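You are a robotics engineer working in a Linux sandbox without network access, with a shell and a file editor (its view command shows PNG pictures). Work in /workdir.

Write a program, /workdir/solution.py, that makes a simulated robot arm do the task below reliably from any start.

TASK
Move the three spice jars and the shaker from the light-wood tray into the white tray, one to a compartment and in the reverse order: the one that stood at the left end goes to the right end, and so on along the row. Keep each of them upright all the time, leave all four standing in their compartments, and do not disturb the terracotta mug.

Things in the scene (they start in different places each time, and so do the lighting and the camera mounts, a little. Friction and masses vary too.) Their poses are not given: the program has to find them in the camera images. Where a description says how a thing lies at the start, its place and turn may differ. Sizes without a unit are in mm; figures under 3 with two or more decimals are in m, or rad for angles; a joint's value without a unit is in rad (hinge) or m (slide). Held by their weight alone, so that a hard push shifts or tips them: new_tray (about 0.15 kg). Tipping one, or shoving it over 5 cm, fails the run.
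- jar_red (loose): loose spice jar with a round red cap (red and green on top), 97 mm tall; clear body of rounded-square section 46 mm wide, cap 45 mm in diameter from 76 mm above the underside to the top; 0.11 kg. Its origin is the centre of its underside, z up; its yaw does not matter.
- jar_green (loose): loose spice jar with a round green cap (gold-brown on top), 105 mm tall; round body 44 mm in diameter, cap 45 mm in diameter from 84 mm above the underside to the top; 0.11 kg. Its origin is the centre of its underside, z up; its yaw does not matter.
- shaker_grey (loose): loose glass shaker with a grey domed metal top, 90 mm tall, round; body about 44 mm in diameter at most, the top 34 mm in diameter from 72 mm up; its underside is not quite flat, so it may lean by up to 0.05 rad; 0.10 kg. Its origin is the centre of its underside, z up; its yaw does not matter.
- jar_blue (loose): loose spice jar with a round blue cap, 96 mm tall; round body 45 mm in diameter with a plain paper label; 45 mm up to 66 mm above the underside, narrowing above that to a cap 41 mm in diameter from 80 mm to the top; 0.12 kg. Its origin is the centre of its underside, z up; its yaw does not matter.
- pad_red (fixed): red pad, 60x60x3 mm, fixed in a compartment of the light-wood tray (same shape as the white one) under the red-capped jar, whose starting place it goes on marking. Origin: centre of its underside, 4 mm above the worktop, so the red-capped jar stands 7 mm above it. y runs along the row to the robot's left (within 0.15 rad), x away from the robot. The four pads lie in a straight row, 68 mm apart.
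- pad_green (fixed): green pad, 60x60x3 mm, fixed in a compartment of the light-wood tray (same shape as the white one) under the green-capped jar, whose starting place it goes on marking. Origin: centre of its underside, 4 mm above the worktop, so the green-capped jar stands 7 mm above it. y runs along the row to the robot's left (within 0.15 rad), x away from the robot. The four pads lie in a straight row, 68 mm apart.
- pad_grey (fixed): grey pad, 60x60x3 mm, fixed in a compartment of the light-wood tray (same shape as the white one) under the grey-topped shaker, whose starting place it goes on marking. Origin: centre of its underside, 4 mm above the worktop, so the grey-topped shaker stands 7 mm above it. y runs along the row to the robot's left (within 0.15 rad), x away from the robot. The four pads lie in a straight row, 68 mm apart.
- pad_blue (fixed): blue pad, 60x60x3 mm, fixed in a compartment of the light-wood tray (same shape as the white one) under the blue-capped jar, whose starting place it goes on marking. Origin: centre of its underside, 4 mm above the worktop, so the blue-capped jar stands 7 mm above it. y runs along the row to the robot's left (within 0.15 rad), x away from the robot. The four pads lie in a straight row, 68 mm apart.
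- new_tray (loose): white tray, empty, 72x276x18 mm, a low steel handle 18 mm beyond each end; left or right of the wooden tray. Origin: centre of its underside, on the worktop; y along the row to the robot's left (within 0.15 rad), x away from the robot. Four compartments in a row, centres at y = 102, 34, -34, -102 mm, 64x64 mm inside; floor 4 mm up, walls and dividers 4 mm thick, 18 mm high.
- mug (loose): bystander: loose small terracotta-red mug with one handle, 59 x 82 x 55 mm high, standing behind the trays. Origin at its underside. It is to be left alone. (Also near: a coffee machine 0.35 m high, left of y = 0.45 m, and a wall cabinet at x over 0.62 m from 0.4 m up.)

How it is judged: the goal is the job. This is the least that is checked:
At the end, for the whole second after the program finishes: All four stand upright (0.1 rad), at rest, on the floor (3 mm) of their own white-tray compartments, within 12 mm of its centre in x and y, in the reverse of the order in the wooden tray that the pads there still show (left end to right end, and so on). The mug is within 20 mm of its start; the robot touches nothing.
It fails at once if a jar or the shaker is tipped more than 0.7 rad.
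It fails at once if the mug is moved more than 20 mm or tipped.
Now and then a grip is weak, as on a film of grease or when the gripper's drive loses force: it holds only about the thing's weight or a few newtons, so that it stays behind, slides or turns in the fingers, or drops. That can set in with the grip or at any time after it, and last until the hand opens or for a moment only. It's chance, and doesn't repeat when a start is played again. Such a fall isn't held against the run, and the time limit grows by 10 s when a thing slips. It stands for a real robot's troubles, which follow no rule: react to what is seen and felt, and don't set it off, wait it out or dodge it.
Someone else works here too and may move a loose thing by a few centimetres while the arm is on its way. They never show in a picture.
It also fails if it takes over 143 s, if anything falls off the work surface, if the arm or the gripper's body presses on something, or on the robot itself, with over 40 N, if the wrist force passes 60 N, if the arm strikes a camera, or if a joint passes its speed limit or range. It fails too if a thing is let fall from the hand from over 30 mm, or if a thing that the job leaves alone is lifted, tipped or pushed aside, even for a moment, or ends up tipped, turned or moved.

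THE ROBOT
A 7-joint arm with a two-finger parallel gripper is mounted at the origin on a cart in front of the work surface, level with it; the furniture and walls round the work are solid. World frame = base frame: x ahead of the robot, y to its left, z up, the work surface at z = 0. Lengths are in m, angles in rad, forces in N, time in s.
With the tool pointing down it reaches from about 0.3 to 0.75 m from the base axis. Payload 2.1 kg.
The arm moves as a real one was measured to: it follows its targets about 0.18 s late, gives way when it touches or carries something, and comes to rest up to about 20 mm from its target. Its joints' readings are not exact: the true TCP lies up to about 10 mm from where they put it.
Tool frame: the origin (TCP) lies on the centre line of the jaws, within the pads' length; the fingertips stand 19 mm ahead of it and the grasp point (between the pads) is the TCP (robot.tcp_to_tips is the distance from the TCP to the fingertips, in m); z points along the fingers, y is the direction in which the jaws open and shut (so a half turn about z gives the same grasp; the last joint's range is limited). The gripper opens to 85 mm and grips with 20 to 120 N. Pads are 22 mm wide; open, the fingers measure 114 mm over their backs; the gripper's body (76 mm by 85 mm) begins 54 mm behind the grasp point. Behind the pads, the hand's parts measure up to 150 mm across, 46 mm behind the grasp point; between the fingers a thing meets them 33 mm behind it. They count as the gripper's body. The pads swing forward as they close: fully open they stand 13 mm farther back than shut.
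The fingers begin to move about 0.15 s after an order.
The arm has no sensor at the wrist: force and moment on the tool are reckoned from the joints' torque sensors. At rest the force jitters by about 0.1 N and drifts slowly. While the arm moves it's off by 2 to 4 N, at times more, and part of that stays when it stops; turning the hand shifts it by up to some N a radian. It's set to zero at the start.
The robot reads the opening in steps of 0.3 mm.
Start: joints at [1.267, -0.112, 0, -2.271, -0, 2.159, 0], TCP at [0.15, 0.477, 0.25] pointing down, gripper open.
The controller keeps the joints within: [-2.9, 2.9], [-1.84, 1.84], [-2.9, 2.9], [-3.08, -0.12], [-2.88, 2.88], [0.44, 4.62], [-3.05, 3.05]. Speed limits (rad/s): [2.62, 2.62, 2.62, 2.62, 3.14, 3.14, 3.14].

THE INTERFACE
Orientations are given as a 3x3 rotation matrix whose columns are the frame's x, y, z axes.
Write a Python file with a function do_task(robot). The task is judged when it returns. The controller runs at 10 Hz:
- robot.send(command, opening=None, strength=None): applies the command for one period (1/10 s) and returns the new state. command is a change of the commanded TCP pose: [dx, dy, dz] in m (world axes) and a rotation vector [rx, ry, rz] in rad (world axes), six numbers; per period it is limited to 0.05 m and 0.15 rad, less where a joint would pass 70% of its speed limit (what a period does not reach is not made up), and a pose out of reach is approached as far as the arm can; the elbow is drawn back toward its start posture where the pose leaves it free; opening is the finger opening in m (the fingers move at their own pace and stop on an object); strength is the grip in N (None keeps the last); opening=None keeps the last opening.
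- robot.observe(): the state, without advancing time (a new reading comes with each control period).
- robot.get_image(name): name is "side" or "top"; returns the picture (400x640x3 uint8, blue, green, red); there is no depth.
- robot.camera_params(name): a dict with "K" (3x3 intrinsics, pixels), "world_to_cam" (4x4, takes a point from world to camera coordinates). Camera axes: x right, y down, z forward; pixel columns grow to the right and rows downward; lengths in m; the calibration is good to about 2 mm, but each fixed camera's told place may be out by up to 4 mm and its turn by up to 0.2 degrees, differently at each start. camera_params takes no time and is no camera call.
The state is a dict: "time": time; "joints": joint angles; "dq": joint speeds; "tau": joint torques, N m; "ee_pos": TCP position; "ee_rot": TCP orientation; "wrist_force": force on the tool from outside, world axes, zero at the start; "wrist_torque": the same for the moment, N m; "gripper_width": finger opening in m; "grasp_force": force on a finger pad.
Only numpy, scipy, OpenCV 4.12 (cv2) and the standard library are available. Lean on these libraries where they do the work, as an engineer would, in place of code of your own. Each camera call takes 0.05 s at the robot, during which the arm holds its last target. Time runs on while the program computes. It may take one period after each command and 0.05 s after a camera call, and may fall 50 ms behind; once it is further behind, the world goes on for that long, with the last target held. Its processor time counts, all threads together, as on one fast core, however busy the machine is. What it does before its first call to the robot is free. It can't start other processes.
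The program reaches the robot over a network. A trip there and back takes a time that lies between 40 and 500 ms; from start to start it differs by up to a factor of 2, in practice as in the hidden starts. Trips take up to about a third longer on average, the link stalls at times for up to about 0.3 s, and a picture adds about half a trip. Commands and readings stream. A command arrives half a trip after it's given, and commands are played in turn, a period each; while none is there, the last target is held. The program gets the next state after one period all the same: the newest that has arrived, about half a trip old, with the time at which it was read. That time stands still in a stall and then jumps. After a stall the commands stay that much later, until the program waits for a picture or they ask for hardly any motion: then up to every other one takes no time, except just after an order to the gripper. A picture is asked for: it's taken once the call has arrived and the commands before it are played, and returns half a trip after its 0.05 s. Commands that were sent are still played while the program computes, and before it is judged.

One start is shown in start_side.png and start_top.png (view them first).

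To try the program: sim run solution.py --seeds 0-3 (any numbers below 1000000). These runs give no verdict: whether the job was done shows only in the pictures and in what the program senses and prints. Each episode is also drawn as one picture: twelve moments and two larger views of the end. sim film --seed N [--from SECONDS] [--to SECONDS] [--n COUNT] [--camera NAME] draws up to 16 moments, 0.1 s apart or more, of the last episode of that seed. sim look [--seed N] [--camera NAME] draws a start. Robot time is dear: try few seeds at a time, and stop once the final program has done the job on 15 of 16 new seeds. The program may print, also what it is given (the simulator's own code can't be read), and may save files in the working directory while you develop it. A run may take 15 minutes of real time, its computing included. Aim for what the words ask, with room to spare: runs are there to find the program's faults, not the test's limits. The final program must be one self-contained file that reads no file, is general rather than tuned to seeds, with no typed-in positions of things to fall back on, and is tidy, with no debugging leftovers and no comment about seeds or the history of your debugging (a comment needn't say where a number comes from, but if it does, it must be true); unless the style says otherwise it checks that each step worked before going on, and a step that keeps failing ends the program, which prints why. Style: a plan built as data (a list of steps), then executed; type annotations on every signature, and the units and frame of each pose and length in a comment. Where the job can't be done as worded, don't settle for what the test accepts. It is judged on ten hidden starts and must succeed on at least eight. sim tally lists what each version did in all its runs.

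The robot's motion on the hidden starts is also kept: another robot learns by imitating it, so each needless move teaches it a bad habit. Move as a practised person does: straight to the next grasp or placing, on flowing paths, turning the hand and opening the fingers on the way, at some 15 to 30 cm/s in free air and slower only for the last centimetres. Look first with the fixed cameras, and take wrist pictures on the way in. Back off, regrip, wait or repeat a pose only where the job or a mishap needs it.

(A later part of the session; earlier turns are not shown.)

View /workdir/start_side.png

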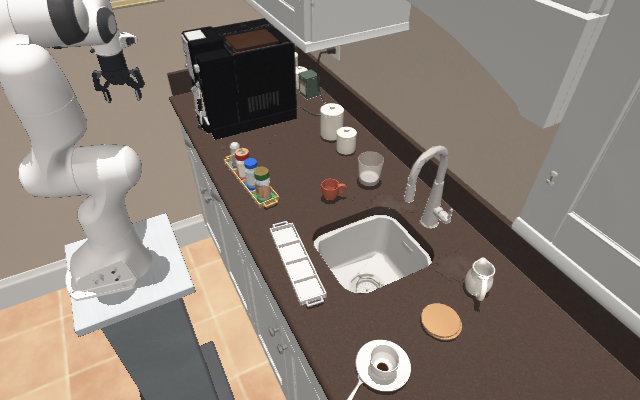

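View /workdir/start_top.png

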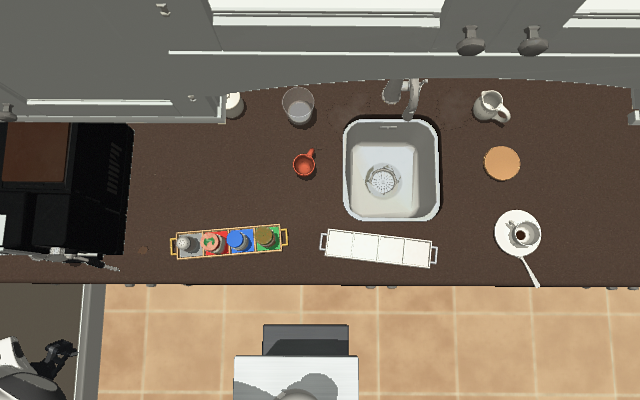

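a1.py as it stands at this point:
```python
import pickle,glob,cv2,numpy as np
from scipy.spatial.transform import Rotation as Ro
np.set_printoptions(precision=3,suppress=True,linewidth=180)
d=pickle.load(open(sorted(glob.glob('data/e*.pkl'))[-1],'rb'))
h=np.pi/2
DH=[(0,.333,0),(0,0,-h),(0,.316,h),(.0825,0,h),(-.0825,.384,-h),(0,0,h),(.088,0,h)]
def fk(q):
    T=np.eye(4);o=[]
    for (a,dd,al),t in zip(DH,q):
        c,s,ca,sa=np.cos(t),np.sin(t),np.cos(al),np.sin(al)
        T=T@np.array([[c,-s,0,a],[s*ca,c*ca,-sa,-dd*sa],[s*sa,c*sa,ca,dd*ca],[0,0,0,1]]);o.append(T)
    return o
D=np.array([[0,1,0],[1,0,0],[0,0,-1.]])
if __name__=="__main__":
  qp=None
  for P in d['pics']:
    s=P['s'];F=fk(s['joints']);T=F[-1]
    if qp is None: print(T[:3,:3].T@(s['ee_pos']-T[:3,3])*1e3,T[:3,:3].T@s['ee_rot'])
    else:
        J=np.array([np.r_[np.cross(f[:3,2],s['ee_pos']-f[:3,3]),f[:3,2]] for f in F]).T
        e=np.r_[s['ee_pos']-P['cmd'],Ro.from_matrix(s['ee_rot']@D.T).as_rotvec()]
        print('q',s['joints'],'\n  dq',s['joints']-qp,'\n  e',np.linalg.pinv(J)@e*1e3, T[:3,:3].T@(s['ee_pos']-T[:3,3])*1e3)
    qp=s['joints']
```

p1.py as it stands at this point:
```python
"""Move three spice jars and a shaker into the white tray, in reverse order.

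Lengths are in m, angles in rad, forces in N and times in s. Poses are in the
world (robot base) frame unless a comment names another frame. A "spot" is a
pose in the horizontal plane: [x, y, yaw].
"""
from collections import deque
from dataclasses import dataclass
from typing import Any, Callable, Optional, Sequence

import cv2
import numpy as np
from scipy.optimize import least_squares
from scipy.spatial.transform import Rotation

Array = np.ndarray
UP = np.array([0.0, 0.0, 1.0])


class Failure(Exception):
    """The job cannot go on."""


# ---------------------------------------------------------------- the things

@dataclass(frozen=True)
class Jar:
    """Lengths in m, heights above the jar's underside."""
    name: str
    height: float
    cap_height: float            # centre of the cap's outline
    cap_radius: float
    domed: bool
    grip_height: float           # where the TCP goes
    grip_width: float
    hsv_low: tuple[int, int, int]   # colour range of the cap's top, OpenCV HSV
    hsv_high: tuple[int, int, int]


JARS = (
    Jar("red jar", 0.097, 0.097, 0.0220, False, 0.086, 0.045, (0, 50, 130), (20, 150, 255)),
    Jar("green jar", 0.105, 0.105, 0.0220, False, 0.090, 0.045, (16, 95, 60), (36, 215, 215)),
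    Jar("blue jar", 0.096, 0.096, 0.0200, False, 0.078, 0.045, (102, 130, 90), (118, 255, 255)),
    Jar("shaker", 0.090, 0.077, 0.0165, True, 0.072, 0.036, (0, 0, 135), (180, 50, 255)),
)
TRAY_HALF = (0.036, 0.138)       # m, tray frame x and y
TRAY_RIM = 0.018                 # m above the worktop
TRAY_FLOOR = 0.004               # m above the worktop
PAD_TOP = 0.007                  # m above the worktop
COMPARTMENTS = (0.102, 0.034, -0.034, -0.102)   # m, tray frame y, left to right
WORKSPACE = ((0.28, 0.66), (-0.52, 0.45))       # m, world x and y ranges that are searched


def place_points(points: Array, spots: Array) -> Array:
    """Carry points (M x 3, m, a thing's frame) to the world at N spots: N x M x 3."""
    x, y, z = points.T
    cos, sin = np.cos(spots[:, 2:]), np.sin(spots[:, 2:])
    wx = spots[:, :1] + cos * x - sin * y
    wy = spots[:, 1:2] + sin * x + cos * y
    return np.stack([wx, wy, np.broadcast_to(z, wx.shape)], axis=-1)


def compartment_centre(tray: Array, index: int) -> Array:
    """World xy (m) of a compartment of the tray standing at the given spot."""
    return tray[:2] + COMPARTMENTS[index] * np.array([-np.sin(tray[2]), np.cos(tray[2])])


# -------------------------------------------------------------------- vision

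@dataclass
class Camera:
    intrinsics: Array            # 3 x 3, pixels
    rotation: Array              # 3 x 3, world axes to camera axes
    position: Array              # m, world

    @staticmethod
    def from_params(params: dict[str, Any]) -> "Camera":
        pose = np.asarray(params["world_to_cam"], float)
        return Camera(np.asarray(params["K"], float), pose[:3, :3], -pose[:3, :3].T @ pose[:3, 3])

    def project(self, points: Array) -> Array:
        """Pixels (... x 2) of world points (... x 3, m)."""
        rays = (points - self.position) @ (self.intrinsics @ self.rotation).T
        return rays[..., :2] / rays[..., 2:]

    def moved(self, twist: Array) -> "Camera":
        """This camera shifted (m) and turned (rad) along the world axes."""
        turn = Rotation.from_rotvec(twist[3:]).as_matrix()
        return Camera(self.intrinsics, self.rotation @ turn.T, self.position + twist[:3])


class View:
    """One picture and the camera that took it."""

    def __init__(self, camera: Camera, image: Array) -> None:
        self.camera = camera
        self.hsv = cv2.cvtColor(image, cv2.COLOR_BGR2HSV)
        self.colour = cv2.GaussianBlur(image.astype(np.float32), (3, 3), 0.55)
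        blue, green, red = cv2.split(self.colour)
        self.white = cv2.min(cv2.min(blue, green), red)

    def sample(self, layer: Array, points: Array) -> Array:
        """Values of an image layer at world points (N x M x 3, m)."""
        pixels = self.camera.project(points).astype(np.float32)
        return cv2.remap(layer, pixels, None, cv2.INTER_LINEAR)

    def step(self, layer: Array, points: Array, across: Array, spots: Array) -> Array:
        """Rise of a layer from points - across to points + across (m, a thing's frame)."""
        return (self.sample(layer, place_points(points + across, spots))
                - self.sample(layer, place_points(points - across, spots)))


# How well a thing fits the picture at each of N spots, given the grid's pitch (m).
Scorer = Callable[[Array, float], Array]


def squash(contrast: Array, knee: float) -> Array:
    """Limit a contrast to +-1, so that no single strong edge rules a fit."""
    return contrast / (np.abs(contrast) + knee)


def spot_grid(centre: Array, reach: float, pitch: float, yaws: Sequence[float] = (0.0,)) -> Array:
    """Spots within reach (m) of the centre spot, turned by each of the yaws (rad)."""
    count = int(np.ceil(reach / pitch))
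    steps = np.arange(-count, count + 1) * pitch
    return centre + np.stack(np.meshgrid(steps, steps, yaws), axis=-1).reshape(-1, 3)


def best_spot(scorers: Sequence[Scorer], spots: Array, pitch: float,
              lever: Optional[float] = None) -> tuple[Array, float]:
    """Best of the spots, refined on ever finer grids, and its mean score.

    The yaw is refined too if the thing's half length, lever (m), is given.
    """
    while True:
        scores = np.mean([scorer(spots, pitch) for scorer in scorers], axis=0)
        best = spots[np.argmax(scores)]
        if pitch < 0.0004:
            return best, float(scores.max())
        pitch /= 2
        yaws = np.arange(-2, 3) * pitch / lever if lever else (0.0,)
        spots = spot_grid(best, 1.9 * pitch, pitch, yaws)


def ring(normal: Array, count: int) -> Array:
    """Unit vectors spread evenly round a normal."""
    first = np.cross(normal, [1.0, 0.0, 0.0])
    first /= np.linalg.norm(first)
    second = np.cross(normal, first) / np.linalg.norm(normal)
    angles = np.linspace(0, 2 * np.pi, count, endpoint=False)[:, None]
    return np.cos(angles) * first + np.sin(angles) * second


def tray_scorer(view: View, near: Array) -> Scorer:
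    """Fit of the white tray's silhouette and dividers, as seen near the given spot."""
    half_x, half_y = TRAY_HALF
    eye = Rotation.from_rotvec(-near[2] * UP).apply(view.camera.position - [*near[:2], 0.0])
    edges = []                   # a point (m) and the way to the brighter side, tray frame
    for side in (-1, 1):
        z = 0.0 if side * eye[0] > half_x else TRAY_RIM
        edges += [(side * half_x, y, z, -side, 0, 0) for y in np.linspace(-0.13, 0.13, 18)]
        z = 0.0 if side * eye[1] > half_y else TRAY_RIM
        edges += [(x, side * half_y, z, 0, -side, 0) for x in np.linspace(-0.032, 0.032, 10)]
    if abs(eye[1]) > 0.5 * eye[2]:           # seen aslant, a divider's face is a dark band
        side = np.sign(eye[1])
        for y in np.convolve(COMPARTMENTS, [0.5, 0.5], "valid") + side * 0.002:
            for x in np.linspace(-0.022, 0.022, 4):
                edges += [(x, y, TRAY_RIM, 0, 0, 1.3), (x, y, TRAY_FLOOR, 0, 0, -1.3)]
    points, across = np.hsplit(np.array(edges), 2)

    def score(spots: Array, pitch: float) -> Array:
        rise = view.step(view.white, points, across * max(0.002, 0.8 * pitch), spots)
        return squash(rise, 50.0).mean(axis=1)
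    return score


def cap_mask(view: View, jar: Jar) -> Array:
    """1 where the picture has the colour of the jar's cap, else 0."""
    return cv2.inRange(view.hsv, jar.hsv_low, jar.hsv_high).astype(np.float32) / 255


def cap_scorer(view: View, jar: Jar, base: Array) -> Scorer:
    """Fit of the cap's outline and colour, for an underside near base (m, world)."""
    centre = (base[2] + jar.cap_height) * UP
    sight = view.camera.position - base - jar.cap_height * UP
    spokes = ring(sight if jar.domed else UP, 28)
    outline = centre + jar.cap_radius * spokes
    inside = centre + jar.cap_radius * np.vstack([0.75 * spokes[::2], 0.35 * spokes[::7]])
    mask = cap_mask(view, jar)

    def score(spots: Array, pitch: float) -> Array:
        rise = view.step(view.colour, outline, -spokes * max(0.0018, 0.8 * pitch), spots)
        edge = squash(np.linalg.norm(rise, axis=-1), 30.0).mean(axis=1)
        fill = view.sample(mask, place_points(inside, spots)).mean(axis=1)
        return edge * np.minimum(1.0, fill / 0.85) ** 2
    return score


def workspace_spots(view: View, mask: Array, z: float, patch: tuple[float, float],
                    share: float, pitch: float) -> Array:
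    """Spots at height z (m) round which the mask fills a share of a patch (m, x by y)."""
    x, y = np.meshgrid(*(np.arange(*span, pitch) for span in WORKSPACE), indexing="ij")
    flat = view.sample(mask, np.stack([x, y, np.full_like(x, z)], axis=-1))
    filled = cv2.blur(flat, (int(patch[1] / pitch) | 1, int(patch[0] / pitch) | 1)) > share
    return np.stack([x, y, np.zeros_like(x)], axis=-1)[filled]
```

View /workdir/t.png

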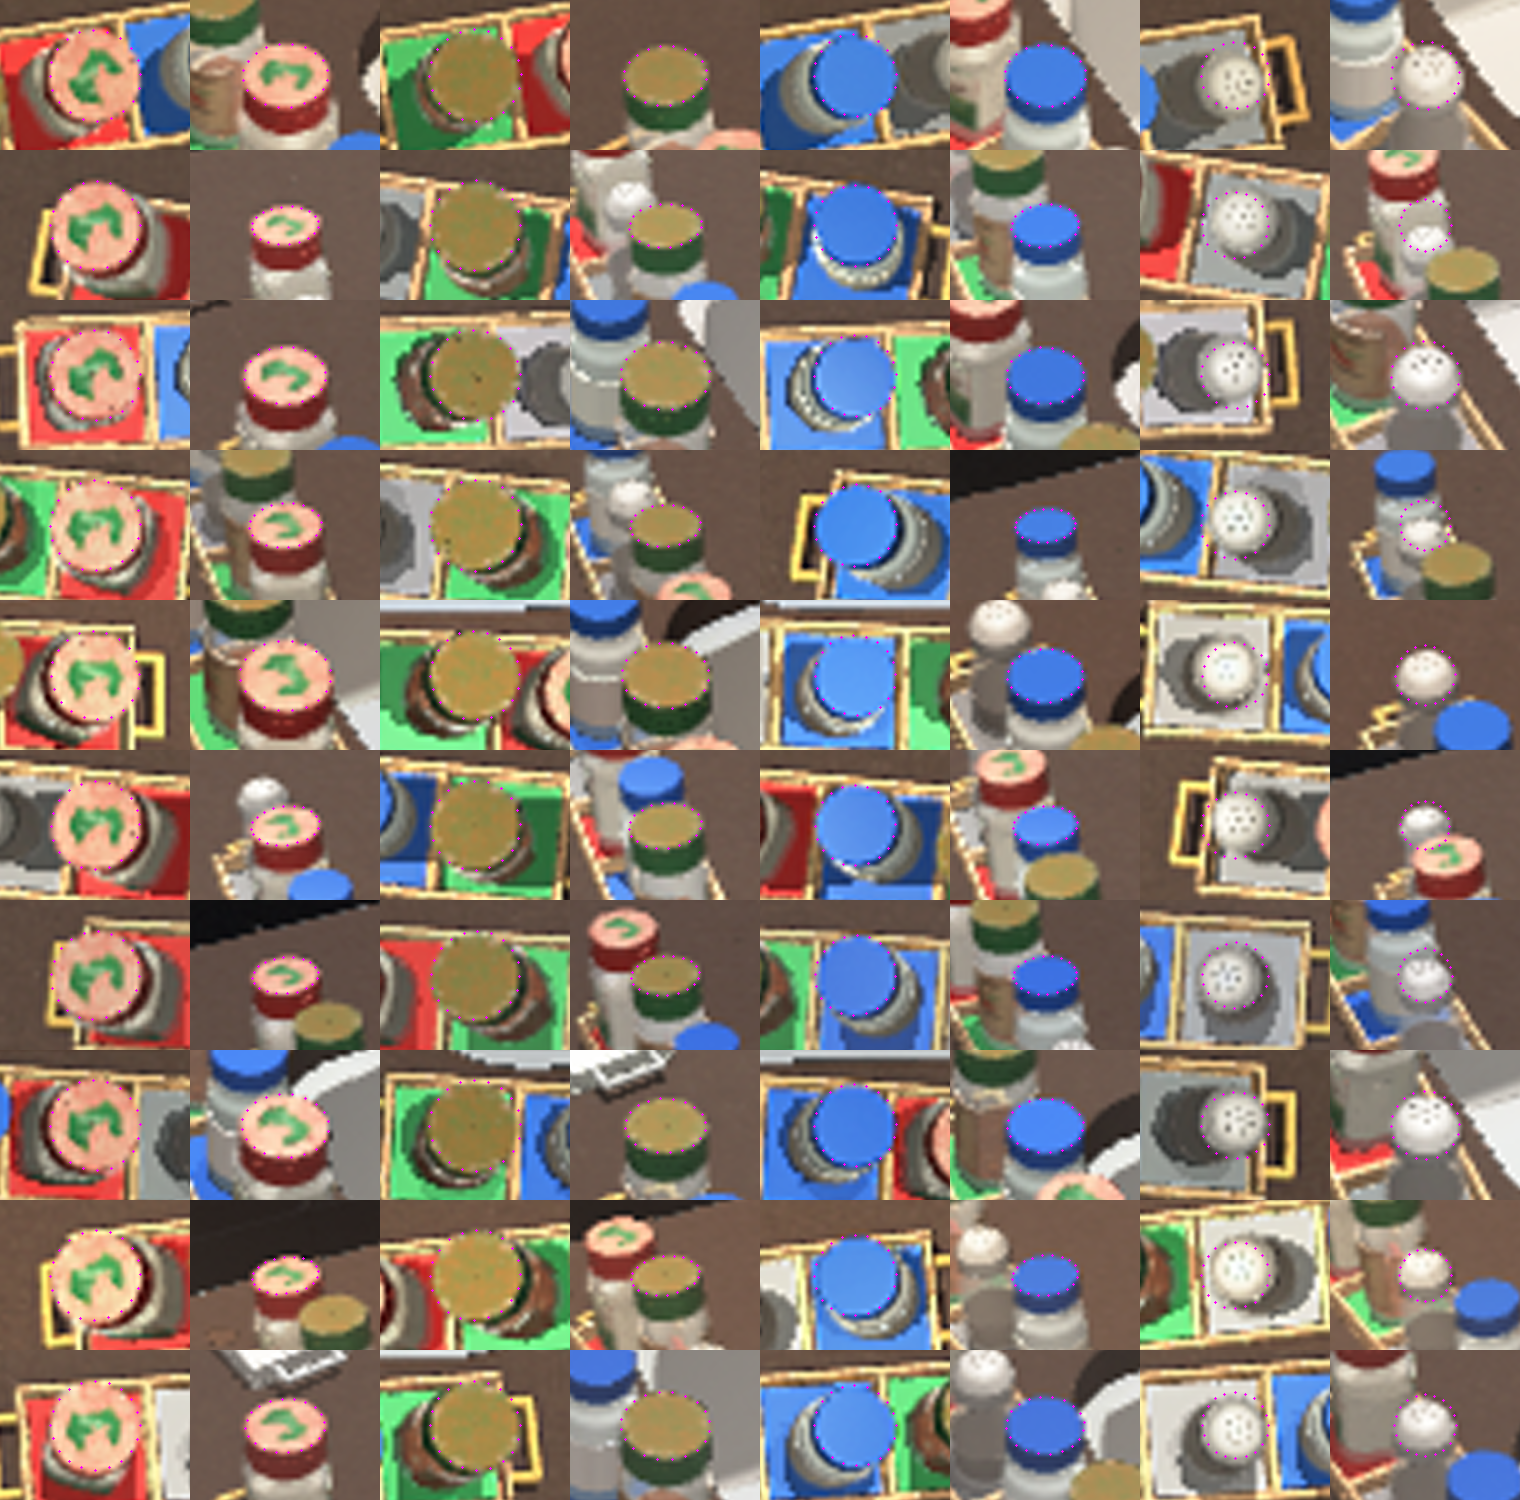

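```bash
cd /workdir; cat > t2.py <<'E'
from p1 import *
import pickle,glob,time,itertools
np.set_printoptions(precision=1,suppress=True,linewidth=180)
S=[]
for f in sorted(glob.glob('data/c*.pkl')):
    d=pickle.load(open(f,'rb'))
    V=[View(Camera.from_params(d[n+'_p']),d[n]) for n in('top','side')];o=[]
    for j in JARS:
        sp=workspace_spots(V[0],cap_mask(V[0],j),j.cap_height+PAD_TOP,(1.5*j.cap_radius,)*2,.5,.004)
        p,s=best_spot([cap_scorer(V[0],j,np.r_[sp.mean(0)[:2],PAD_TOP])],sp,.004);b=np.r_[p[:2],PAD_TOP]
        if not j.domed:o.append(best_spot([cap_scorer(V[1],j,b)],spot_grid(p,.015,.003),.003)[0]-p)
    S.append((V,p,np.mean(o,0)))
def dome(view,base,r,h,gap,knee,low):
    centre=(base[2]+h)*UP;sight=view.camera.position-base-h*UP;sp=ring(sight,28)
    sn=sight[2]/np.linalg.norm(sight)
    up=UP-sn*sight/np.linalg.norm(sight);up/=np.linalg.norm(up)
    o=sp-np.minimum(sp@up,0)[:,None]*up*(1-sn)*low
    return lambda s,p:squash(view.step(view.white,centre+r*o,-sp*max(gap,.8*p),s),knee).mean(1)
R=[]
for a in itertools.product((.013,.014,.015,.016),(.078,),(.002,.003,.004),(20,60),(0,1)):
    e=[];sc=[]
    for V,p,o in S:
        b=np.r_[p[:2],PAD_TOP];t=[best_spot([dome(v,b,*a)],spot_grid(p+o*i,.03,.003),.003) for i,v in enumerate(V)]
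        e.append((t[1][0]-t[0][0]-o)[:2]*1e3);sc.append([t[0][1],t[1][1]])
    R.append((np.std(e,0).sum(),a,np.mean(e,0),np.std(e,0),np.min(sc,0)*100))
for r in sorted(R,key=lambda r:r[0])[:14]:print(r[1:])
E
python3 t2.py
cat > a4.py <<'E'
from a1 import *
from p1 import *
from scipy.optimize import minimize
cams={n:Camera.from_params(d['cam'][n]) for n in d['cam']}
Ps=[({n:View(cams[n],P[n]) for n in cams},fk(P['s']['joints'])) for P in d['pics'][2:10]]
def sc(v,T,c,nrm,r,sign,half,sh):
    C=T[:3,:3]@c+T[:3,3]+sh;sp=ring(T[:3,:3]@nrm,48)
    if half:
        e=v.camera.position-C;sp=sp[sp@e/np.linalg.norm(e)>0.0]
    return squash(v.step(v.white,C+r*sp,sign*sp*(.003 if half else .001),np.zeros((1,3))),60).mean()
def f(x):
    n=np.array([np.sin(x[3]/100),np.cos(x[3]/100),0]);c=np.r_[x[:2],0]/1e3;s1=np.r_[x[6:8],0]/1e3;s2=np.r_[0,x[8],0]/1e3
    return np.array([[sc(V['top'],F[5],c,n,x[2]/1e3,1,0,s2),sc(V['side'],F[5],c,n,x[2]/1e3,1,1,s1),sc(V['side'],F[6],UP*x[4]/1e3,UP,x[5]/1e3,-1,1,s1)] for V,F in Ps])
r=minimize(lambda x:-f(x).mean(),[91,72,32,25,104,43,-3,0,0],method='Nelder-Mead',options=dict(maxfev=1500,initial_simplex=np.array([91,72,32,25,104,43,-3,0,0])+np.vstack([np.zeros(9),np.eye(9)*2])))
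print(r.x,f(r.x))
E
python3 a4.py
```

```text
((0.013, 0.078, 0.003, 60, 0), array([1.7, 1.6]), array([1.4, 1.4]), array([46.3, 42.8]))
((0.014, 0.078, 0.002, 60, 1), array([ 0.9, -0.7]), array([1.5, 1.3]), array([38.2, 37.1]))
((0.013, 0.078, 0.003, 20, 0), array([1.7, 1.4]), array([1.2, 1.7]), array([72. , 63.9]))
((0.015, 0.078, 0.002, 60, 1), array([ 0.8, -2.3]), array([1.2, 1.7]), array([36.4, 35.3]))
((0.014, 0.078, 0.003, 60, 1), array([ 0.9, -0.5]), array([1.2, 1.8]), array([46.4, 44.5]))
((0.013, 0.078, 0.004, 60, 0), array([1.9, 2.1]), array([1.3, 1.8]), array([51.3, 47.7]))
((0.015, 0.078, 0.003, 60, 1), array([ 1. , -1.8]), array([1.3, 1.8]), array([41.8, 42.3]))
((0.014, 0.078, 0.004, 20, 0), array([2.1, 1.7]), array([1.4, 1.8]), array([72.9, 69.2]))
((0.015, 0.078, 0.004, 60, 1), array([ 1.5, -0.1]), array([1.3, 1.9]), array([46.5, 48.2]))
((0.014, 0.078, 0.003, 20, 1), array([ 0.9, -0.5]), array([1.2, 2. ]), array([71.3, 70.1]))
((0.013, 0.078, 0.002, 20, 0), array([1.2, 1.2]), array([1.5, 1.7]), array([64.4, 57.4]))
((0.013, 0.078, 0.002, 60, 0), array([1.2, 1.3]), array([1.7, 1.6]), array([37.8, 35.4]))
((0.015, 0.078, 0.004, 20, 1), array([1.5, 0. ]), array([1.4, 2. ]), array([65.5, 73.3]))
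((0.014, 0.078, 0.004, 20, 1), array([1.6, 0.5]), array([1.4, 2. ]), array([73. , 73.7]))
[ 90.965  65.334  33.88   18.049 104.224  43.76   -1.906   4.867   1.306] [[0.394 0.311 0.42 ]
 [0.468 0.399 0.549]
 [0.496 0.465 0.551]
 [0.493 0.566 0.496]
 [0.354 0.578 0.557]
 [0.416 0.531 0.528]
 [0.488 0.433 0.532]
 [0.437 0.435 0.376]]
```

```bash
cd /workdir; python3 - <<'E'
s=open('p1.py').read()
s=s.replace("from scipy.optimize import least_squares\n","")
s=s.replace('0.090, 0.077, 0.0165, True, 0.072, 0.036, (0, 0, 135), (180, 50, 255)','0.090, 0.079, 0.0130, True, 0.072, 0.036, (0, 0, 90), (180, 62, 255)')
s=s.replace("(0, 50, 130), (20, 150, 255)","(0, 50, 110), (21, 130, 255)").replace("(16, 95, 60), (36, 215, 215)","(15, 105, 55), (34, 200, 215)")
a=s.index("        rise = view.step(view.colour");b=s.index("        fill = view")
s=s[:a]+'''        if jar.domed:
            rise = view.step(view.white, outline, -spokes * 0.003, spots)
        else:
            rise = view.step(view.colour, outline, -spokes * max(0.0018, 0.8 * pitch), spots)
            rise = np.linalg.norm(rise, axis=-1)
        edge = squash(rise, 30.0).mean(axis=1)
'''+s[b:]
open('p1.py','w').write(s)
E
cat > p2.py <<'E'


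def find_tray(views: Sequence[View]) -> tuple[Array, float]:
    """Spot and score of the empty white tray, anywhere. The first view is the top one."""
    top = views[0]
    spots = workspace_spots(top, np.float32(top.white > 120), TRAY_FLOOR, (0.04, 0.24), 0.8, 0.008)
    if not len(spots):
        return np.zeros(3), 0.0
    spots = (spots[:, None] + np.outer(np.linspace(-0.18, 0.18, 7), UP)).reshape(-1, 3)
    scorers = [tray_scorer(view, spots.mean(axis=0)) for view in views]
    return best_spot(scorers, spots, 0.008, TRAY_HALF[1])


def fit_tray(views: Sequence[View], near: Array, reach: float) -> tuple[Array, float]:
    """Spot and score of the white tray within reach (m) of the spot near."""
    pitch = float(np.clip(reach / 4, 0.0015, 0.006))
    turn = min(0.3, reach / TRAY_HALF[1])
    yaws = np.linspace(-turn, turn, 2 * int(turn * TRAY_HALF[1] / pitch) + 1)
    scorers = [tray_scorer(view, near) for view in views]
    return best_spot(scorers, spot_grid(near, reach, pitch, yaws), pitch, TRAY_HALF[1])


def find_jar(views: Sequence[View], jar: Jar, z: float) -> tuple[Array, float]:
    """Underside (m, world) and score of a jar standing anywhere at height z (m)."""
    patch = (1.5 * jar.cap_radius, 1.5 * jar.cap_radius)
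    spots = workspace_spots(views[0], cap_mask(views[0], jar), z + jar.cap_height, patch, 0.4, 0.004)
    if not len(spots):
        return np.zeros(3), 0.0
    middle = np.array([*spots.mean(axis=0)[:2], z])
    spot, _ = best_spot([cap_scorer(view, jar, middle) for view in views], spots, 0.004)
    return fit_jar(views, jar, np.array([*spot[:2], z]), 0.003)


def fit_jar(views: Sequence[View], jar: Jar, near: Array, reach: float) -> tuple[Array, float]:
    """Underside (m, world) and score of a jar within reach (m) of near and level with it."""
    pitch = min(0.003, reach / 2)
    spots = spot_grid(np.array([*near[:2], 0.0]), reach, pitch)
    spot, score = best_spot([cap_scorer(view, jar, near) for view in views], spots, pitch)
    return np.array([*spot[:2], near[2]]), score


# ------------------------------------------------- registering arm and cameras

# Modified Denavit-Hartenberg rows of the arm: a (m), d (m), alpha (quarter turns).
LINKS = ((0, 0.333, 0), (0, 0, -1), (0, 0.316, 1), (0.0825, 0, 1),
         (-0.0825, 0.384, -1), (0, 0, 1), (0.088, 0, 1))


@dataclass(frozen=True)
class Landmark:
    """A circular edge on the wrist."""
    camera: str
    link: int                             # index into LINKS
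    centre: tuple[float, float, float]    # m, link frame
    normal: tuple[float, float, float]    # link frame
    radius: float                         # m
    across: float                         # m, radial offset to the brighter side


LANDMARKS = (
    Landmark("top", 5, (0.091, 0.0655, 0.0), (0.18, 0.98, 0.0), 0.0339, 0.001),    # dark disc
    Landmark("side", 5, (0.091, 0.0655, 0.0), (0.18, 0.98, 0.0), 0.0339, 0.003),
    Landmark("side", 6, (0.0, 0.0, 0.1042), (0.0, 0.0, 1.0), 0.0438, -0.003),      # white rim
)


def link_frames(joints: Array) -> Array:
    """Link-to-world transforms (7 x 4 x 4, m) at the given joint angles (rad)."""
    frames = [np.eye(4)]
    for (a, d, sa), angle in zip(LINKS, joints):
        c, s, ca = np.cos(angle), np.sin(angle), 1 - abs(sa)
        frames.append(frames[-1] @ np.array([[c, -s, 0, a], [s * ca, c * ca, -sa, -d * sa],
                                             [s * sa, c * sa, ca, d * ca], [0, 0, 0, 1]]))
    return np.array(frames[1:])


def point_jacobian(frames: Array, link: int, point: Array) -> Array:
    """Motion (3 x 7, m/rad) of a world point (m) that is fixed to a link."""
    columns = np.cross(frames[:, :3, 2], point - frames[:, :3, 3])
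    columns[link + 1:] = 0
    return columns.T


def fit_landmark(view: View, mark: Landmark, frames: Array) -> tuple[Array, Array, float]:
    """A landmark's centre by the joints, its centre as seen (both m, world) and the score."""
    frame = frames[mark.link]
    centre = frame[:3, :3] @ mark.centre + frame[:3, 3]
    spokes = ring(frame[:3, :3] @ mark.normal, 56)
    if mark.camera == "side":
        spokes = spokes[spokes @ (view.camera.position - centre) > 0]
    plane = view.camera.rotation[:2]         # the search runs parallel to the picture

    def score(shifts: Array, pitch: float) -> Array:
        outline = (centre + shifts[:, :2] @ plane)[:, None] + mark.radius * spokes
        rise = (view.sample(view.white, outline + mark.across * spokes)
                - view.sample(view.white, outline - mark.across * spokes))
        return squash(rise, 60.0).mean(axis=1)

    shift, quality = best_spot([score], spot_grid(np.zeros(3), 0.016, 0.0015), 0.0015)
    return centre, centre + shift[:2] @ plane, quality


class Registration:
    """Kalman filter over both cameras' pose errors (m, rad) and the joints' offsets (rad)."""

    COLUMNS = {"top": slice(0, 6), "side": slice(6, 12), "joints": slice(12, 19)}

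    def __init__(self, cameras: dict[str, Camera]) -> None:
        self.cameras = cameras
        self.mean = np.zeros(19)
        self.covariance = np.diag(np.square(2 * (3 * [0.0025] + 3 * [0.002]) + 7 * [0.003]))

    def _update(self, model: Array, measured: Array, noise: float) -> None:
        surprise = measured - model @ self.mean
        weight = np.linalg.inv(model @ self.covariance @ model.T + noise ** 2 * np.eye(2))
        if surprise @ weight @ surprise < 20:
            gain = self.covariance @ model.T @ weight
            self.mean += gain @ surprise
            self.covariance -= gain @ model @ self.covariance

    def _apparent(self, name: str, point: Array) -> Array:
        """How a camera's error seems to displace a world point (3 x 19)."""
        model = np.zeros((3, 19))
        lever = point - self.cameras[name].position
        model[:, self.COLUMNS[name]] = np.hstack([-np.eye(3), np.cross(np.eye(3), lever)])
        return model

    def _apparent_level(self, name: str, point: Array) -> Array:
        """The same for a point whose height is known (2 x 19, world xy)."""
        ray = point - self.cameras[name].position
        return np.c_[np.eye(2), -ray[:2] / ray[2]] @ self._apparent(name, point)

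    def align_cameras(self, pairs: Sequence[tuple[Array, Array]]) -> None:
        """Make the cameras agree on points (m, world) seen from the top and from the side."""
        for top, side in pairs:
            model = self._apparent_level("side", top) - self._apparent_level("top", top)
            self._update(model, (side - top)[:2], 0.001)
        for name, camera in self.cameras.items():
            self.cameras[name] = camera.moved(self.mean[self.COLUMNS[name]])
            self.mean[self.COLUMNS[name]] = 0

    def see_wrist(self, name: str, view: View, joints: Array) -> None:
        """Take in a picture of the arm resting at the given joint readings (rad)."""
        frames = link_frames(joints)
        for mark in LANDMARKS:
            if mark.camera != name:
                continue
            centre, seen, score = fit_landmark(view, mark, frames)
            if score > 0.3:
                plane = ring(centre - view.camera.position, 4)[:2]
                model = self._apparent(name, centre)
                model[:, self.COLUMNS["joints"]] = point_jacobian(frames, mark.link, centre)
                self._update(plane @ model, plane @ (seen - centre), 0.001)

    def tcp_error(self, joints: Array, tcp: Array) -> Array:
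        """From the TCP as read (m, world) to where it is among the things as seen."""
        error = point_jacobian(link_frames(joints), 6, tcp) @ self.mean[self.COLUMNS["joints"]]
        error[:2] += self._apparent_level("top", np.array([*tcp[:2], 0.05])) @ self.mean
        return error


# -------------------------------------------------------------------- motion

PERIOD = 0.1             # s
LAG = 4                  # periods from a command to its effect in the readings
CRUISE_SPEED = 0.28      # m/s
ACCELERATION = 0.6       # m/s^2
CORNER = 0.05            # m, how far from a waypoint a path may start to bend
OPEN = 0.080             # m between the fingers
GRIP = 50.0              # N
HAND_DOWN = Rotation.from_matrix([[0, 1, 0], [1, 0, 0], [0, 0, -1]])   # jaws along world x


def flowing_path(waypoints: Sequence[Array], end_speed: float) -> Array:
    """One position per period (m) through the waypoints, with rounded corners.

    The last 15 mm are covered at no more than end_speed (m/s).
    """
    curve = [waypoints[0]]
    t = np.linspace(0, 1, 16)[:, None]
    for before, corner, after in zip(waypoints, waypoints[1:], waypoints[2:]):
        entry, leave = (corner + (end - corner) * min(0.5, CORNER / (np.linalg.norm(end - corner) + 1e-9))
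                        for end in (before, after))
        curve.extend((1 - t) ** 2 * entry + 2 * t * (1 - t) * corner + t ** 2 * leave)
    curve = np.array([*curve, waypoints[-1]])
    along = np.r_[0, np.cumsum(np.linalg.norm(np.diff(curve, axis=0), axis=1))]
    if along[-1] < 1e-4:
        return curve[-1:]
    s = np.linspace(0, along[-1], 8 + int(along[-1] / 0.003))
    points = np.stack([np.interp(s, along, axis) for axis in curve.T], axis=1)
    bend = np.linalg.norm(np.gradient(np.gradient(points, s, axis=0), s, axis=0), axis=1)
    limit = np.minimum(CRUISE_SPEED, np.sqrt(1.5 * ACCELERATION / (bend + 1e-9)))
    limit = np.where(s > s[-1] - 0.015, np.minimum(limit, end_speed), limit)
    limit[[0, -1]] = 0
    speed = np.sqrt(np.min(limit ** 2 + 2 * ACCELERATION * np.abs(s[:, None] - s), axis=1))
    times = np.r_[0, np.cumsum(2 * np.diff(s) / (speed[1:] + speed[:-1]))]
    ticks = np.linspace(0, times[-1], int(np.ceil(times[-1] / PERIOD)) + 1)[1:]
    return np.stack([np.interp(ticks, times, axis) for axis in points.T], axis=1)


class Arm:
    """Leads the TCP along paths, hand pointing down, and trims away the arm's sag.

    Positions are in the world frame as the joint readings give it (m); yaw (rad)
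    is the turn of the jaws from world x.
    """

    def __init__(self, robot: Any) -> None:
        self.robot = robot
        self.state = robot.observe()
        self.goal = np.array(self.state["ee_pos"])
        self.sent_position = self.goal.copy()
        self.sent_rotation = Rotation.from_matrix(self.state["ee_rot"])
        self.yaw = float((self.sent_rotation * HAND_DOWN.inv()).as_rotvec()[2])
        self.opening = OPEN
        self.trim = np.zeros(5)              # x, y, z (m), tilt about x, y (rad)
        self.goals = deque([self.goal] * (LAG + 4), maxlen=LAG + 4)
        self.trims = deque([self.trim] * LAG, maxlen=LAG)

    @property
    def tcp(self) -> Array:
        return np.asarray(self.state["ee_pos"])

    @property
    def width(self) -> float:
        return float(self.state["gripper_width"])

    @property
    def lift_force(self) -> float:
        return float(self.state["wrist_force"][2])

    @property
    def speed(self) -> float:
        jacobian = point_jacobian(link_frames(self.state["joints"]), 6, self.tcp)
        return float(np.linalg.norm(jacobian @ self.state["dq"]))

    def _off_path(self) -> Array:
        """The way back to the recent path (m) and to a level hand (rad)."""
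        goals = np.array(self.goals)
        legs = np.diff(goals, axis=0)
        share = np.sum((self.tcp - goals[:-1]) * legs, axis=1) / (np.sum(legs ** 2, axis=1) + 1e-12)
        gaps = goals[:-1] + np.clip(share, 0, 1)[:, None] * legs - self.tcp
        tilt = np.cross(np.asarray(self.state["ee_rot"])[:, 2], -UP)
        return np.r_[gaps[np.argmin(np.sum(gaps ** 2, axis=1))], tilt[:2]]

    def tick(self, gain: Array | float = 0.3) -> None:
        """Command the goal for one period; gain is how fast each trim adapts."""
        wanted = self.trims[0] + self._off_path()
        limit = np.array([0.025, 0.025, 0.02, 0.06, 0.06])
        self.trim = np.clip(self.trim + gain * (wanted - self.trim), -limit, limit)
        self.trims.append(self.trim)
        self.goals.append(self.goal)
        position = self.goal + self.trim[:3]
        rotation = Rotation.from_rotvec([*self.trim[3:], 0]) * Rotation.from_rotvec(self.yaw * UP) * HAND_DOWN
        command = np.r_[position - self.sent_position, (rotation * self.sent_rotation.inv()).as_rotvec()]
        self.sent_position, self.sent_rotation = position, rotation
        self.state = self.robot.send(command, self.opening, GRIP)

    def follow(self, waypoints: Sequence[Array], yaw: float, end_speed: float = CRUISE_SPEED,
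               stop: Optional[Callable[[], bool]] = None, gain: Array | float = 0.3) -> bool:
        """Pass through the waypoints, turning on the way. False if stop() cut it short."""
        path = flowing_path([self.goal, *waypoints], end_speed)
        for self.goal, self.yaw in zip(path, np.linspace(self.yaw, yaw, len(path) + 1)[1:]):
            self.tick(gain)
            if stop is not None and stop():
                return False
        return True

    def hold(self, until: Callable[[], bool], timeout: float, gain: Array | float = 0.3) -> bool:
        """Keep the goal until a condition is met. False if it isn't within timeout (s)."""
        for _ in range(round(timeout / PERIOD)):
            if until():
                return True
            self.tick(gain)
        return until()
E
cat > p3.py <<'E'


# ------------------------------------------------------------------- the job

LEVEL_ONLY = np.array([0.3, 0.3, 0.0, 0.3, 0.3])


class Mishap(Exception):
    """A step did not work; the jar's transfer can be tried again."""


@dataclass(frozen=True)
class Step:
    action: str
    jar: Jar
    compartment: int


def dbg(*a):
    print(*[np.round(x*1e3,1) if isinstance(x,np.ndarray) else round(x,3) if isinstance(x,float) else x for x in a])


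class Job:
    def __init__(self, robot: Any) -> None:
        self.robot = robot
        self.arm = Arm(robot)
        self.registration = Registration({name: Camera.from_params(robot.camera_params(name)) for name in ("top", "side")})
        self.tray = np.zeros(3)
        self.bases = {}
        self.held_width = 0.0
        self.hang = 0.0

    def survey(self):
        cams = self.registration.cameras
        views = [View(cams[name], self.robot.get_image(name)) for name in cams]
        self.tray, score = find_tray(views)
        ends = np.array([[0, y, 0.01] for y in (-.1, .1)])
        pairs = list(zip(*place_points(ends, np.array([fit_tray([v], self.tray, 0.016)[0] for v in views]))))
        for jar in JARS:
            self.bases[jar], score = find_jar(views[:1], jar, PAD_TOP)
            seen, s2 = fit_jar(views[1:], jar, self.bases[jar], 0.018)
            dbg(jar.name, self.bases[jar], score, s2)
            if not jar.domed:
                pairs.append((self.bases[jar] + jar.cap_height * UP, seen + jar.cap_height * UP))
        self.registration.align_cameras(pairs)
        for v, c in zip(views, cams.values()):
            v.camera = c
        self.tray, s = fit_tray(views, self.tray, 0.012)
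        dbg("tray", self.tray, s)
        for jar in JARS:
            self.bases[jar], _ = fit_jar(views, jar, self.bases[jar], 0.009)

    def look(self, *names):
        self.arm.hold(lambda: self.arm.speed < 0.03 and np.linalg.norm(self.arm.tcp-self.arm.goal)<.012, 0.6)
        views = []
        for name in names:
            views.append(View(self.registration.cameras[name], self.robot.get_image(name)))
            self.arm.state = self.robot.observe()
            self.registration.see_wrist(name, views[-1], self.arm.state["joints"])
        return views

    def error(self):
        return self.registration.tcp_error(self.arm.state["joints"], self.arm.tcp)

    def skyline(self, target, skip, margin):
        line = np.linspace(self.arm.goal[:2], target[:2], 60)
        return max([TRAY_RIM] + [base[2] + jar.height for jar, base in self.bases.items()
                   if jar != skip and np.linalg.norm(line - base[:2], axis=1).min() < margin])

    def travel(self, target, cruise, yaw, stop=None):
        target = target - self.error()
        cruise -= self.error()[2]
        way = [np.array([*p[:2], cruise]) for p in (self.arm.goal, target) if p[2] < cruise - 0.002]
        return self.arm.follow([*way, target], yaw, stop=stop)

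    def lost(self):
        return self.arm.width < self.held_width - 0.012

    def reach(self, step):
        jar = step.jar
        hover = self.bases[jar] + (jar.height + 0.03) * UP
        self.arm.opening = OPEN
        self.travel(hover, self.skyline(hover, None, 0.1) + 0.055, self.row_yaw)
        views = self.look("top", "side")
        seen, score = fit_jar(views[1:], jar, self.bases[jar], 0.045)
        t, ts = fit_tray(views, self.tray, 0.06)
        dbg(self.arm.state["time"], "reach", jar.name, "moved", seen - self.bases[jar], score, "err", self.error(), "tray", t - self.tray, ts)
        if np.linalg.norm(seen - self.bases[jar]) > .008 and score > .5:
            self.bases[jar] = seen

    def grasp(self, step):
        arm, jar = self.arm, step.jar
        target = self.bases[jar] + jar.grip_height * UP - self.error()
        arm.follow([target], arm.yaw, 0.06)
        arm.hold(lambda: np.all(np.abs(arm.tcp - target) < [.002, .002, .005]), 1.0)
        arm.opening = 0.0
        arm.hold(lambda: arm.state["grasp_force"] > 0.5 * GRIP or arm.width < 0.02, 1.5, 0.0)
        self.held_width = arm.width
        self.hang = (arm.tcp + self.error() - self.bases[jar])[2]
        dbg(arm.state["time"], " grasp", arm.tcp - target, arm.width, arm.state["grasp_force"], arm.state["wrist_force"]/1e3)
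        if abs(arm.width - jar.grip_width) > 0.01:
            raise Mishap("missed")

    def carry(self, step):
        arm, jar = self.arm, step.jar
        hover = np.array([*compartment_centre(self.tray, step.compartment), TRAY_RIM + 0.025 + self.hang])
        if not self.travel(hover, max(0.07, self.skyline(hover, jar, 0.058) + 0.028) + self.hang, self.tray[2], self.lost):
            raise Mishap("slipped")
        views = self.look("top", "side")
        t, ts = fit_tray(views, self.tray, 0.06)
        b = arm.tcp + self.error() - self.hang * UP
        seen, score = fit_jar(views[1:], jar, b, 0.03)
        dbg(arm.state["time"], " carry tray", t - self.tray, ts, "err", self.error(), "held", seen - b, score, arm.width)
        if np.linalg.norm((t - self.tray) * [1, 1, .1]) > 0.003:
            self.tray = t

    def set_down(self, step):
        arm, jar = self.arm, step.jar
        base = np.array([*compartment_centre(self.tray, step.compartment), TRAY_FLOOR])
        target = base + self.hang * UP - self.error()
        way = [target - 0.003 * UP]
        if np.linalg.norm((target - arm.goal)[:2]) > .004:
            way.insert(0, np.array([*target[:2], arm.goal[2]]))
        f0 = arm.lift_force
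        arm.follow(way, self.tray[2], 0.04, gain=LEVEL_ONLY)
        for _ in range(15):
            if arm.lift_force > f0 + 4:
                break
            arm.goal = arm.goal - 0.001 * UP
            arm.tick(0.0)
        dbg(arm.state["time"], " down", arm.tcp - target, arm.lift_force - f0)
        arm.opening = OPEN
        arm.hold(lambda: arm.width > self.held_width + 0.006, 1.0, 0.0)
        self.bases[jar] = base

    def run(self):
        self.survey()
        row = sorted(JARS, key=lambda jar: self.bases[jar][1])
        d = self.bases[row[-1]] - self.bases[row[0]]
        self.row_yaw = np.arctan2(-d[0], d[1])
        for i, jar in enumerate(row):
            for attempt in range(3):
                try:
                    for a in ("reach", "grasp", "carry", "set_down"):
                        getattr(self, a)(Step(a, jar, i))
                    break
                except Mishap as m:
                    dbg(self.arm.state["time"], "MISHAP", m)
        self.arm.follow([self.arm.goal + .09 * UP, np.array([.4, -np.sign(self.tray[1]) * .2, .2])], 0)
        views = self.look("top", "side")
        t, ts = fit_tray(views, self.tray, 0.02)
        dbg("tray end", t - self.tray, ts)
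        for i, jar in enumerate(row):
            p, s = fit_jar(views, jar, self.bases[jar], 0.02)
            dbg("END", jar.name, p[:2] - compartment_centre(t, i), s)


def do_task(robot: Any) -> None:
    Job(robot).run()
E
cat > rec.py <<'E'


_task = do_task
def do_task(robot):
    import pickle, time, hashlib
    class R:
        def __init__(s): s.log=[]; s.pics=[]; s.tcp_to_tips=robot.tcp_to_tips
        def observe(s): return robot.observe()
        def camera_params(s,n): return robot.camera_params(n)
        def send(s,c,o=None,g=None):
            st=robot.send(c,o,g); s.log.append((np.array(c),o,st)); return st
        def get_image(s,n):
            im=robot.get_image(n); s.pics.append((n,im,robot.observe(),len(s.log))); return im
    r=R()
    try: _task(r)
    finally:
        cam={n:robot.camera_params(n) for n in("top","side")}
        k=str(time.time_ns()//1000000%100000000)
        print("REC",k)
        pickle.dump(dict(log=r.log,pics=r.pics,cam=cam),open(f"data/r{k}.pkl","wb"))
E
cat p1.py p2.py p3.py rec.py > dev.py; time sim run dev.py --seeds 0-2
```

```text
seed 0: ran (56.56 s, 0.88 s of it while the program computed)
  peaks (forces smoothed over 0.04 s; joint_speed as a share of its limit): {'wrist_N': 8.93, 'joint_speed': 0.25}
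  printed:
    red jar [541.8 196.5   7. ] 0.767 0.737
    green jar [518.   56.3   7. ] 0.651 0.6
    blue jar [509.  -10.7   7. ] 0.726 0.7
    shaker [521.8 121.9   7. ] 0.631 0.627
    tray [ 396.1 -221.9   63.6] 0.607
    4.783 reach blue jar moved [ -6.8 -16.1   0. ] 0.486 err [ 0.2  6.1 -0.1] tray [ 0.  -0.4  0. ] 0.596
    7.275  grasp [ 3.2  1.8 -2.2] 0.043 51.523 [-0.5  0.8 -1.7]
    10.125  carry tray [ 0.4  0.4 -2.7] 0.37 err [0.2 4.5 0.8] held [ -5.2 -13.9   0. ] 0.493 0.043
    12.292  down [-1.5 -0.5 -1. ] 4.033
    15.858 reach green jar moved [-3.   0.8  0. ] 0.414 err [-0.4  5.7  0.6] tray [ 0.  -0.4  0. ] 0.581
    18.333  grasp [ 3.  -0.3 -2.3] 0.044 51.927 [-1.  -0.9 -1.5]
    21.975  carry tray [-0.4  0.   0. ] 0.276 err [-0.1  4.6  0.8] held [0.  5.3 0. ] 0.235 0.044
    23.808  down [-0.7 -1.3 -1.7] 5.061
    28.075 reach shaker moved [18.4 31.9  0. ] 0.409 err [-0.3  4.5  1.1] tray [0.  0.  2.7] 0.537
    30.767  grasp [ 2.1 -0.5 -3.3] 0.035 49.146 [-1.4  0.6 -0.1]
    35.033  carry tray [-0.4  0.4  0. ] 0.213 err [-0.1  4.8  0.9] held [ 0.  -1.1  0. ] 0.518 0.035
    36.917  down [-0.7  0.2 -1.2] 4.063
    41.7 reach red jar moved [0. 0. 0.] 0.546 err [-0.5  4.9  0.9] tray [0.  0.  2.7] 0.524
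    43.692  grasp [ 2.8 -0.2 -0.6] 0.045 51.021 [-2.3  1.   0.1]
    48.367  carry tray [-0.4  0.  -2.7] 0.288 err [0.3 5.7 0.5] held [ 1.9 -1.9  0. ] 0.274 0.045
    50.467  down [ 2.1 -0.2 -1.6] 4.224
    tray end [-0.3  0.   2.3] 0.483
    END blue jar [-2.5 -1.5] 0.761
    END green jar [-1.1  1.1] 0.671
    END shaker [-3.1  6. ] 0.65
    END red jar [1.6 4.9] 0.758
    REC 16291578
seed 1: ran (58.2 s, 0.71 s of it while the program computed)
  peaks (forces smoothed over 0.04 s; joint_speed as a share of its limit): {'wrist_N': 8.68, 'joint_speed': 0.56}
  printed:
    red jar [ 424.  -226.2    7. ] 0.748 0.724
    green jar [ 415.  -160.7    7. ] 0.611 0.656
    blue jar [ 433. -295.    7.] 0.717 0.736
    shaker [ 439.1 -357.9    7. ] 0.65 0.692
    tray [466.1 206.9 -27.2] 0.591
    6.017 reach shaker moved [ 1.1 -1.1  0. ] 0.535 err [-0.5  9.3 -3.1] tray [0.  0.  2.7] 0.558
    7.983  grasp [ 0.1 -2.1 -3.3] 0.034 48.766 [2.6 1.  0.7]
    13.083  carry tray [ 0.  -0.4 -2.7] 0.471 err [-3.   8.6 -2. ] held [-1.9  3.8  0. ] 0.532 0.034
    14.25  down [ 1.7 -0.3 -0.7] 13.572
    19.358 reach blue jar moved [-1.1 -1.1  0. ] 0.602 err [-0.3  8.9 -1.5] tray [0.  0.  2.7] 0.493
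    21.308  grasp [ 3.4 -0.9 -1.7] 0.042 50.766 [2.  1.2 0.3]
    25.933  carry tray [ 0.4  0.  -2.7] 0.396 err [-2.4  8.4 -1.3] held [ -8.6 -20.6   0. ] 0.456 0.042
    27.825  down [ 2.8  0.1 -0.3] 4.08
    32.525 reach red jar moved [-1.5 -1.1  0. ] 0.591 err [-0.9  8.1 -0.6] tray [0. 0. 0.] 0.493
    34.367  grasp [ 2.1 -1.4  1. ] 0.047 51.121 [2.3 0.6 0.7]
    38.508  carry tray [ 0.  -0.4 -2.7] 0.346 err [-2.6  7.8 -0.6] held [-2.6 -1.9  0. ] 0.465 0.045
    40.567  down [3.4 0.5 1.1] 4.018
    44.992 reach green jar moved [-0.7  0.   0. ] 0.52 err [-0.8  7.7 -0.4] tray [ 0.  -0.4  2.7] 0.405
    47.25  grasp [ 1.8 -0.9  2.5] 0.044 51.521 [ 1.4  0.8 -1.1]
    50.625  carry tray [-0.4 -0.8  0. ] 0.269 err [-1.9  7.8 -0.4] held [-1.9 -5.3  0. ] 0.396 0.044
    52.867  down [4.8 1.5 2.5] 4.496
    tray end [0.3 0.  0. ] 0.393
    END shaker [-3.3 -4.1] 0.386
    END blue jar [-1.4 -8.6] 0.585
    END red jar [ 0.8 -1.5] 0.412
    END green jar [0.8 0. ] 0.367
    REC 16294032
seed 2: ran (50.35 s, 0.81 s of it while the program computed)
  peaks (forces smoothed over 0.04 s; joint_speed as a share of its limit): {'wrist_N': 9.76, 'joint_speed': 0.24}; upsets: ['new_tray was moved 19 mm at 7.7 s']
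  printed:
    red jar [459.3 199.    7. ] 0.742 0.7
    green jar [440.3  65.    7. ] 0.641 0.66
    blue jar [454.5 128.3   7. ] 0.785 0.697
    shaker [466.3 264.8   7. ] 0.713 0.564
    tray [ 445.9 -176.2 -134.5] 0.569
    3.95 reach green jar moved [-0.4  0.   0. ] 0.646 err [0.  5.3 1.9] tray [-0.4 -0.4  2.7] 0.515
    6.433  grasp [ 2.3  0.5 -1.1] 0.044 52.137 [0.1 0.  0.2]
    8.875  carry tray [15.7 -9.8  8.2] 0.341 err [0.7 4.7 2.1] held [-0.4  2.6  0. ] 0.521 0.044
    10.833  down [ 0.3 -0.4 -0.8] 4.396
    13.925 reach blue jar moved [-0.4 -0.4  0. ] 0.692 err [-0.   4.7  1.8] tray [ 0.7  0.4 -2.7] 0.489
    15.892  grasp [1.2 0.3 4.2] 0.042 50.642 [-0.5  0.7  0.7]
    19.4  carry tray [  1.5   0.  -16.3] 0.284 err [1.4 5.3 1.4] held [2.2 6.  0. ] 0.54 0.042
    21.45  down [ 3.  -0.4 -0.7] 4.24
    25.242 reach red jar moved [ 0.  -0.4  0. ] 0.698 err [-0.2  4.7  1.2] tray [ 0.8  0.4 -2.7] 0.46
    27.717  grasp [ 2.3  0.3 -0.9] 0.047 51.303 [-0.1 -0.  -0.1]
    31.758  carry tray [  0.7   0.  -16.3] 0.239 err [1.7 6.  1.2] held [-0.7  1.5  0. ] 0.54 0.047
    33.75  down [ 3.4 -0.5 -0.7] 4.083
    38.058 reach shaker moved [-1.5  2.6  0. ] 0.617 err [-0.6  4.8  1.3] tray [ 1.1  0.8 -5.4] 0.421
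    39.85  grasp [ 3.5  1.  -0. ] 0.034 48.416 [-0.9  0.4 -2. ]
    44.15  carry tray [ 4.1 17.3 -2.7] 0.241 err [2.2 6.1 1. ] held [ 9.  12.4  0. ] 0.462 0.034
    45.133  down [ 2.1 -1.4 10.1] 17.487
    tray end [-0.9 -1.3 -4.5] 0.365
    END green jar [ -5.8 -13.7] 0.67
    END blue jar [ -1.9 -13.3] 0.75
    END red jar [  0.8 -13.4] 0.74
    END shaker [ 10.4 -19.4] 0.333
    REC 16288385
seed 0 drawn, picture: /workdir/pics/film_14_0.png
seed 1 drawn, picture: /workdir/pics/film_14_1.png
seed 2 drawn, picture: /workdir/pics/film_14_2.png
3 run

real	1m32.802s
user	0m0.029s
sys	0m0.007s
```

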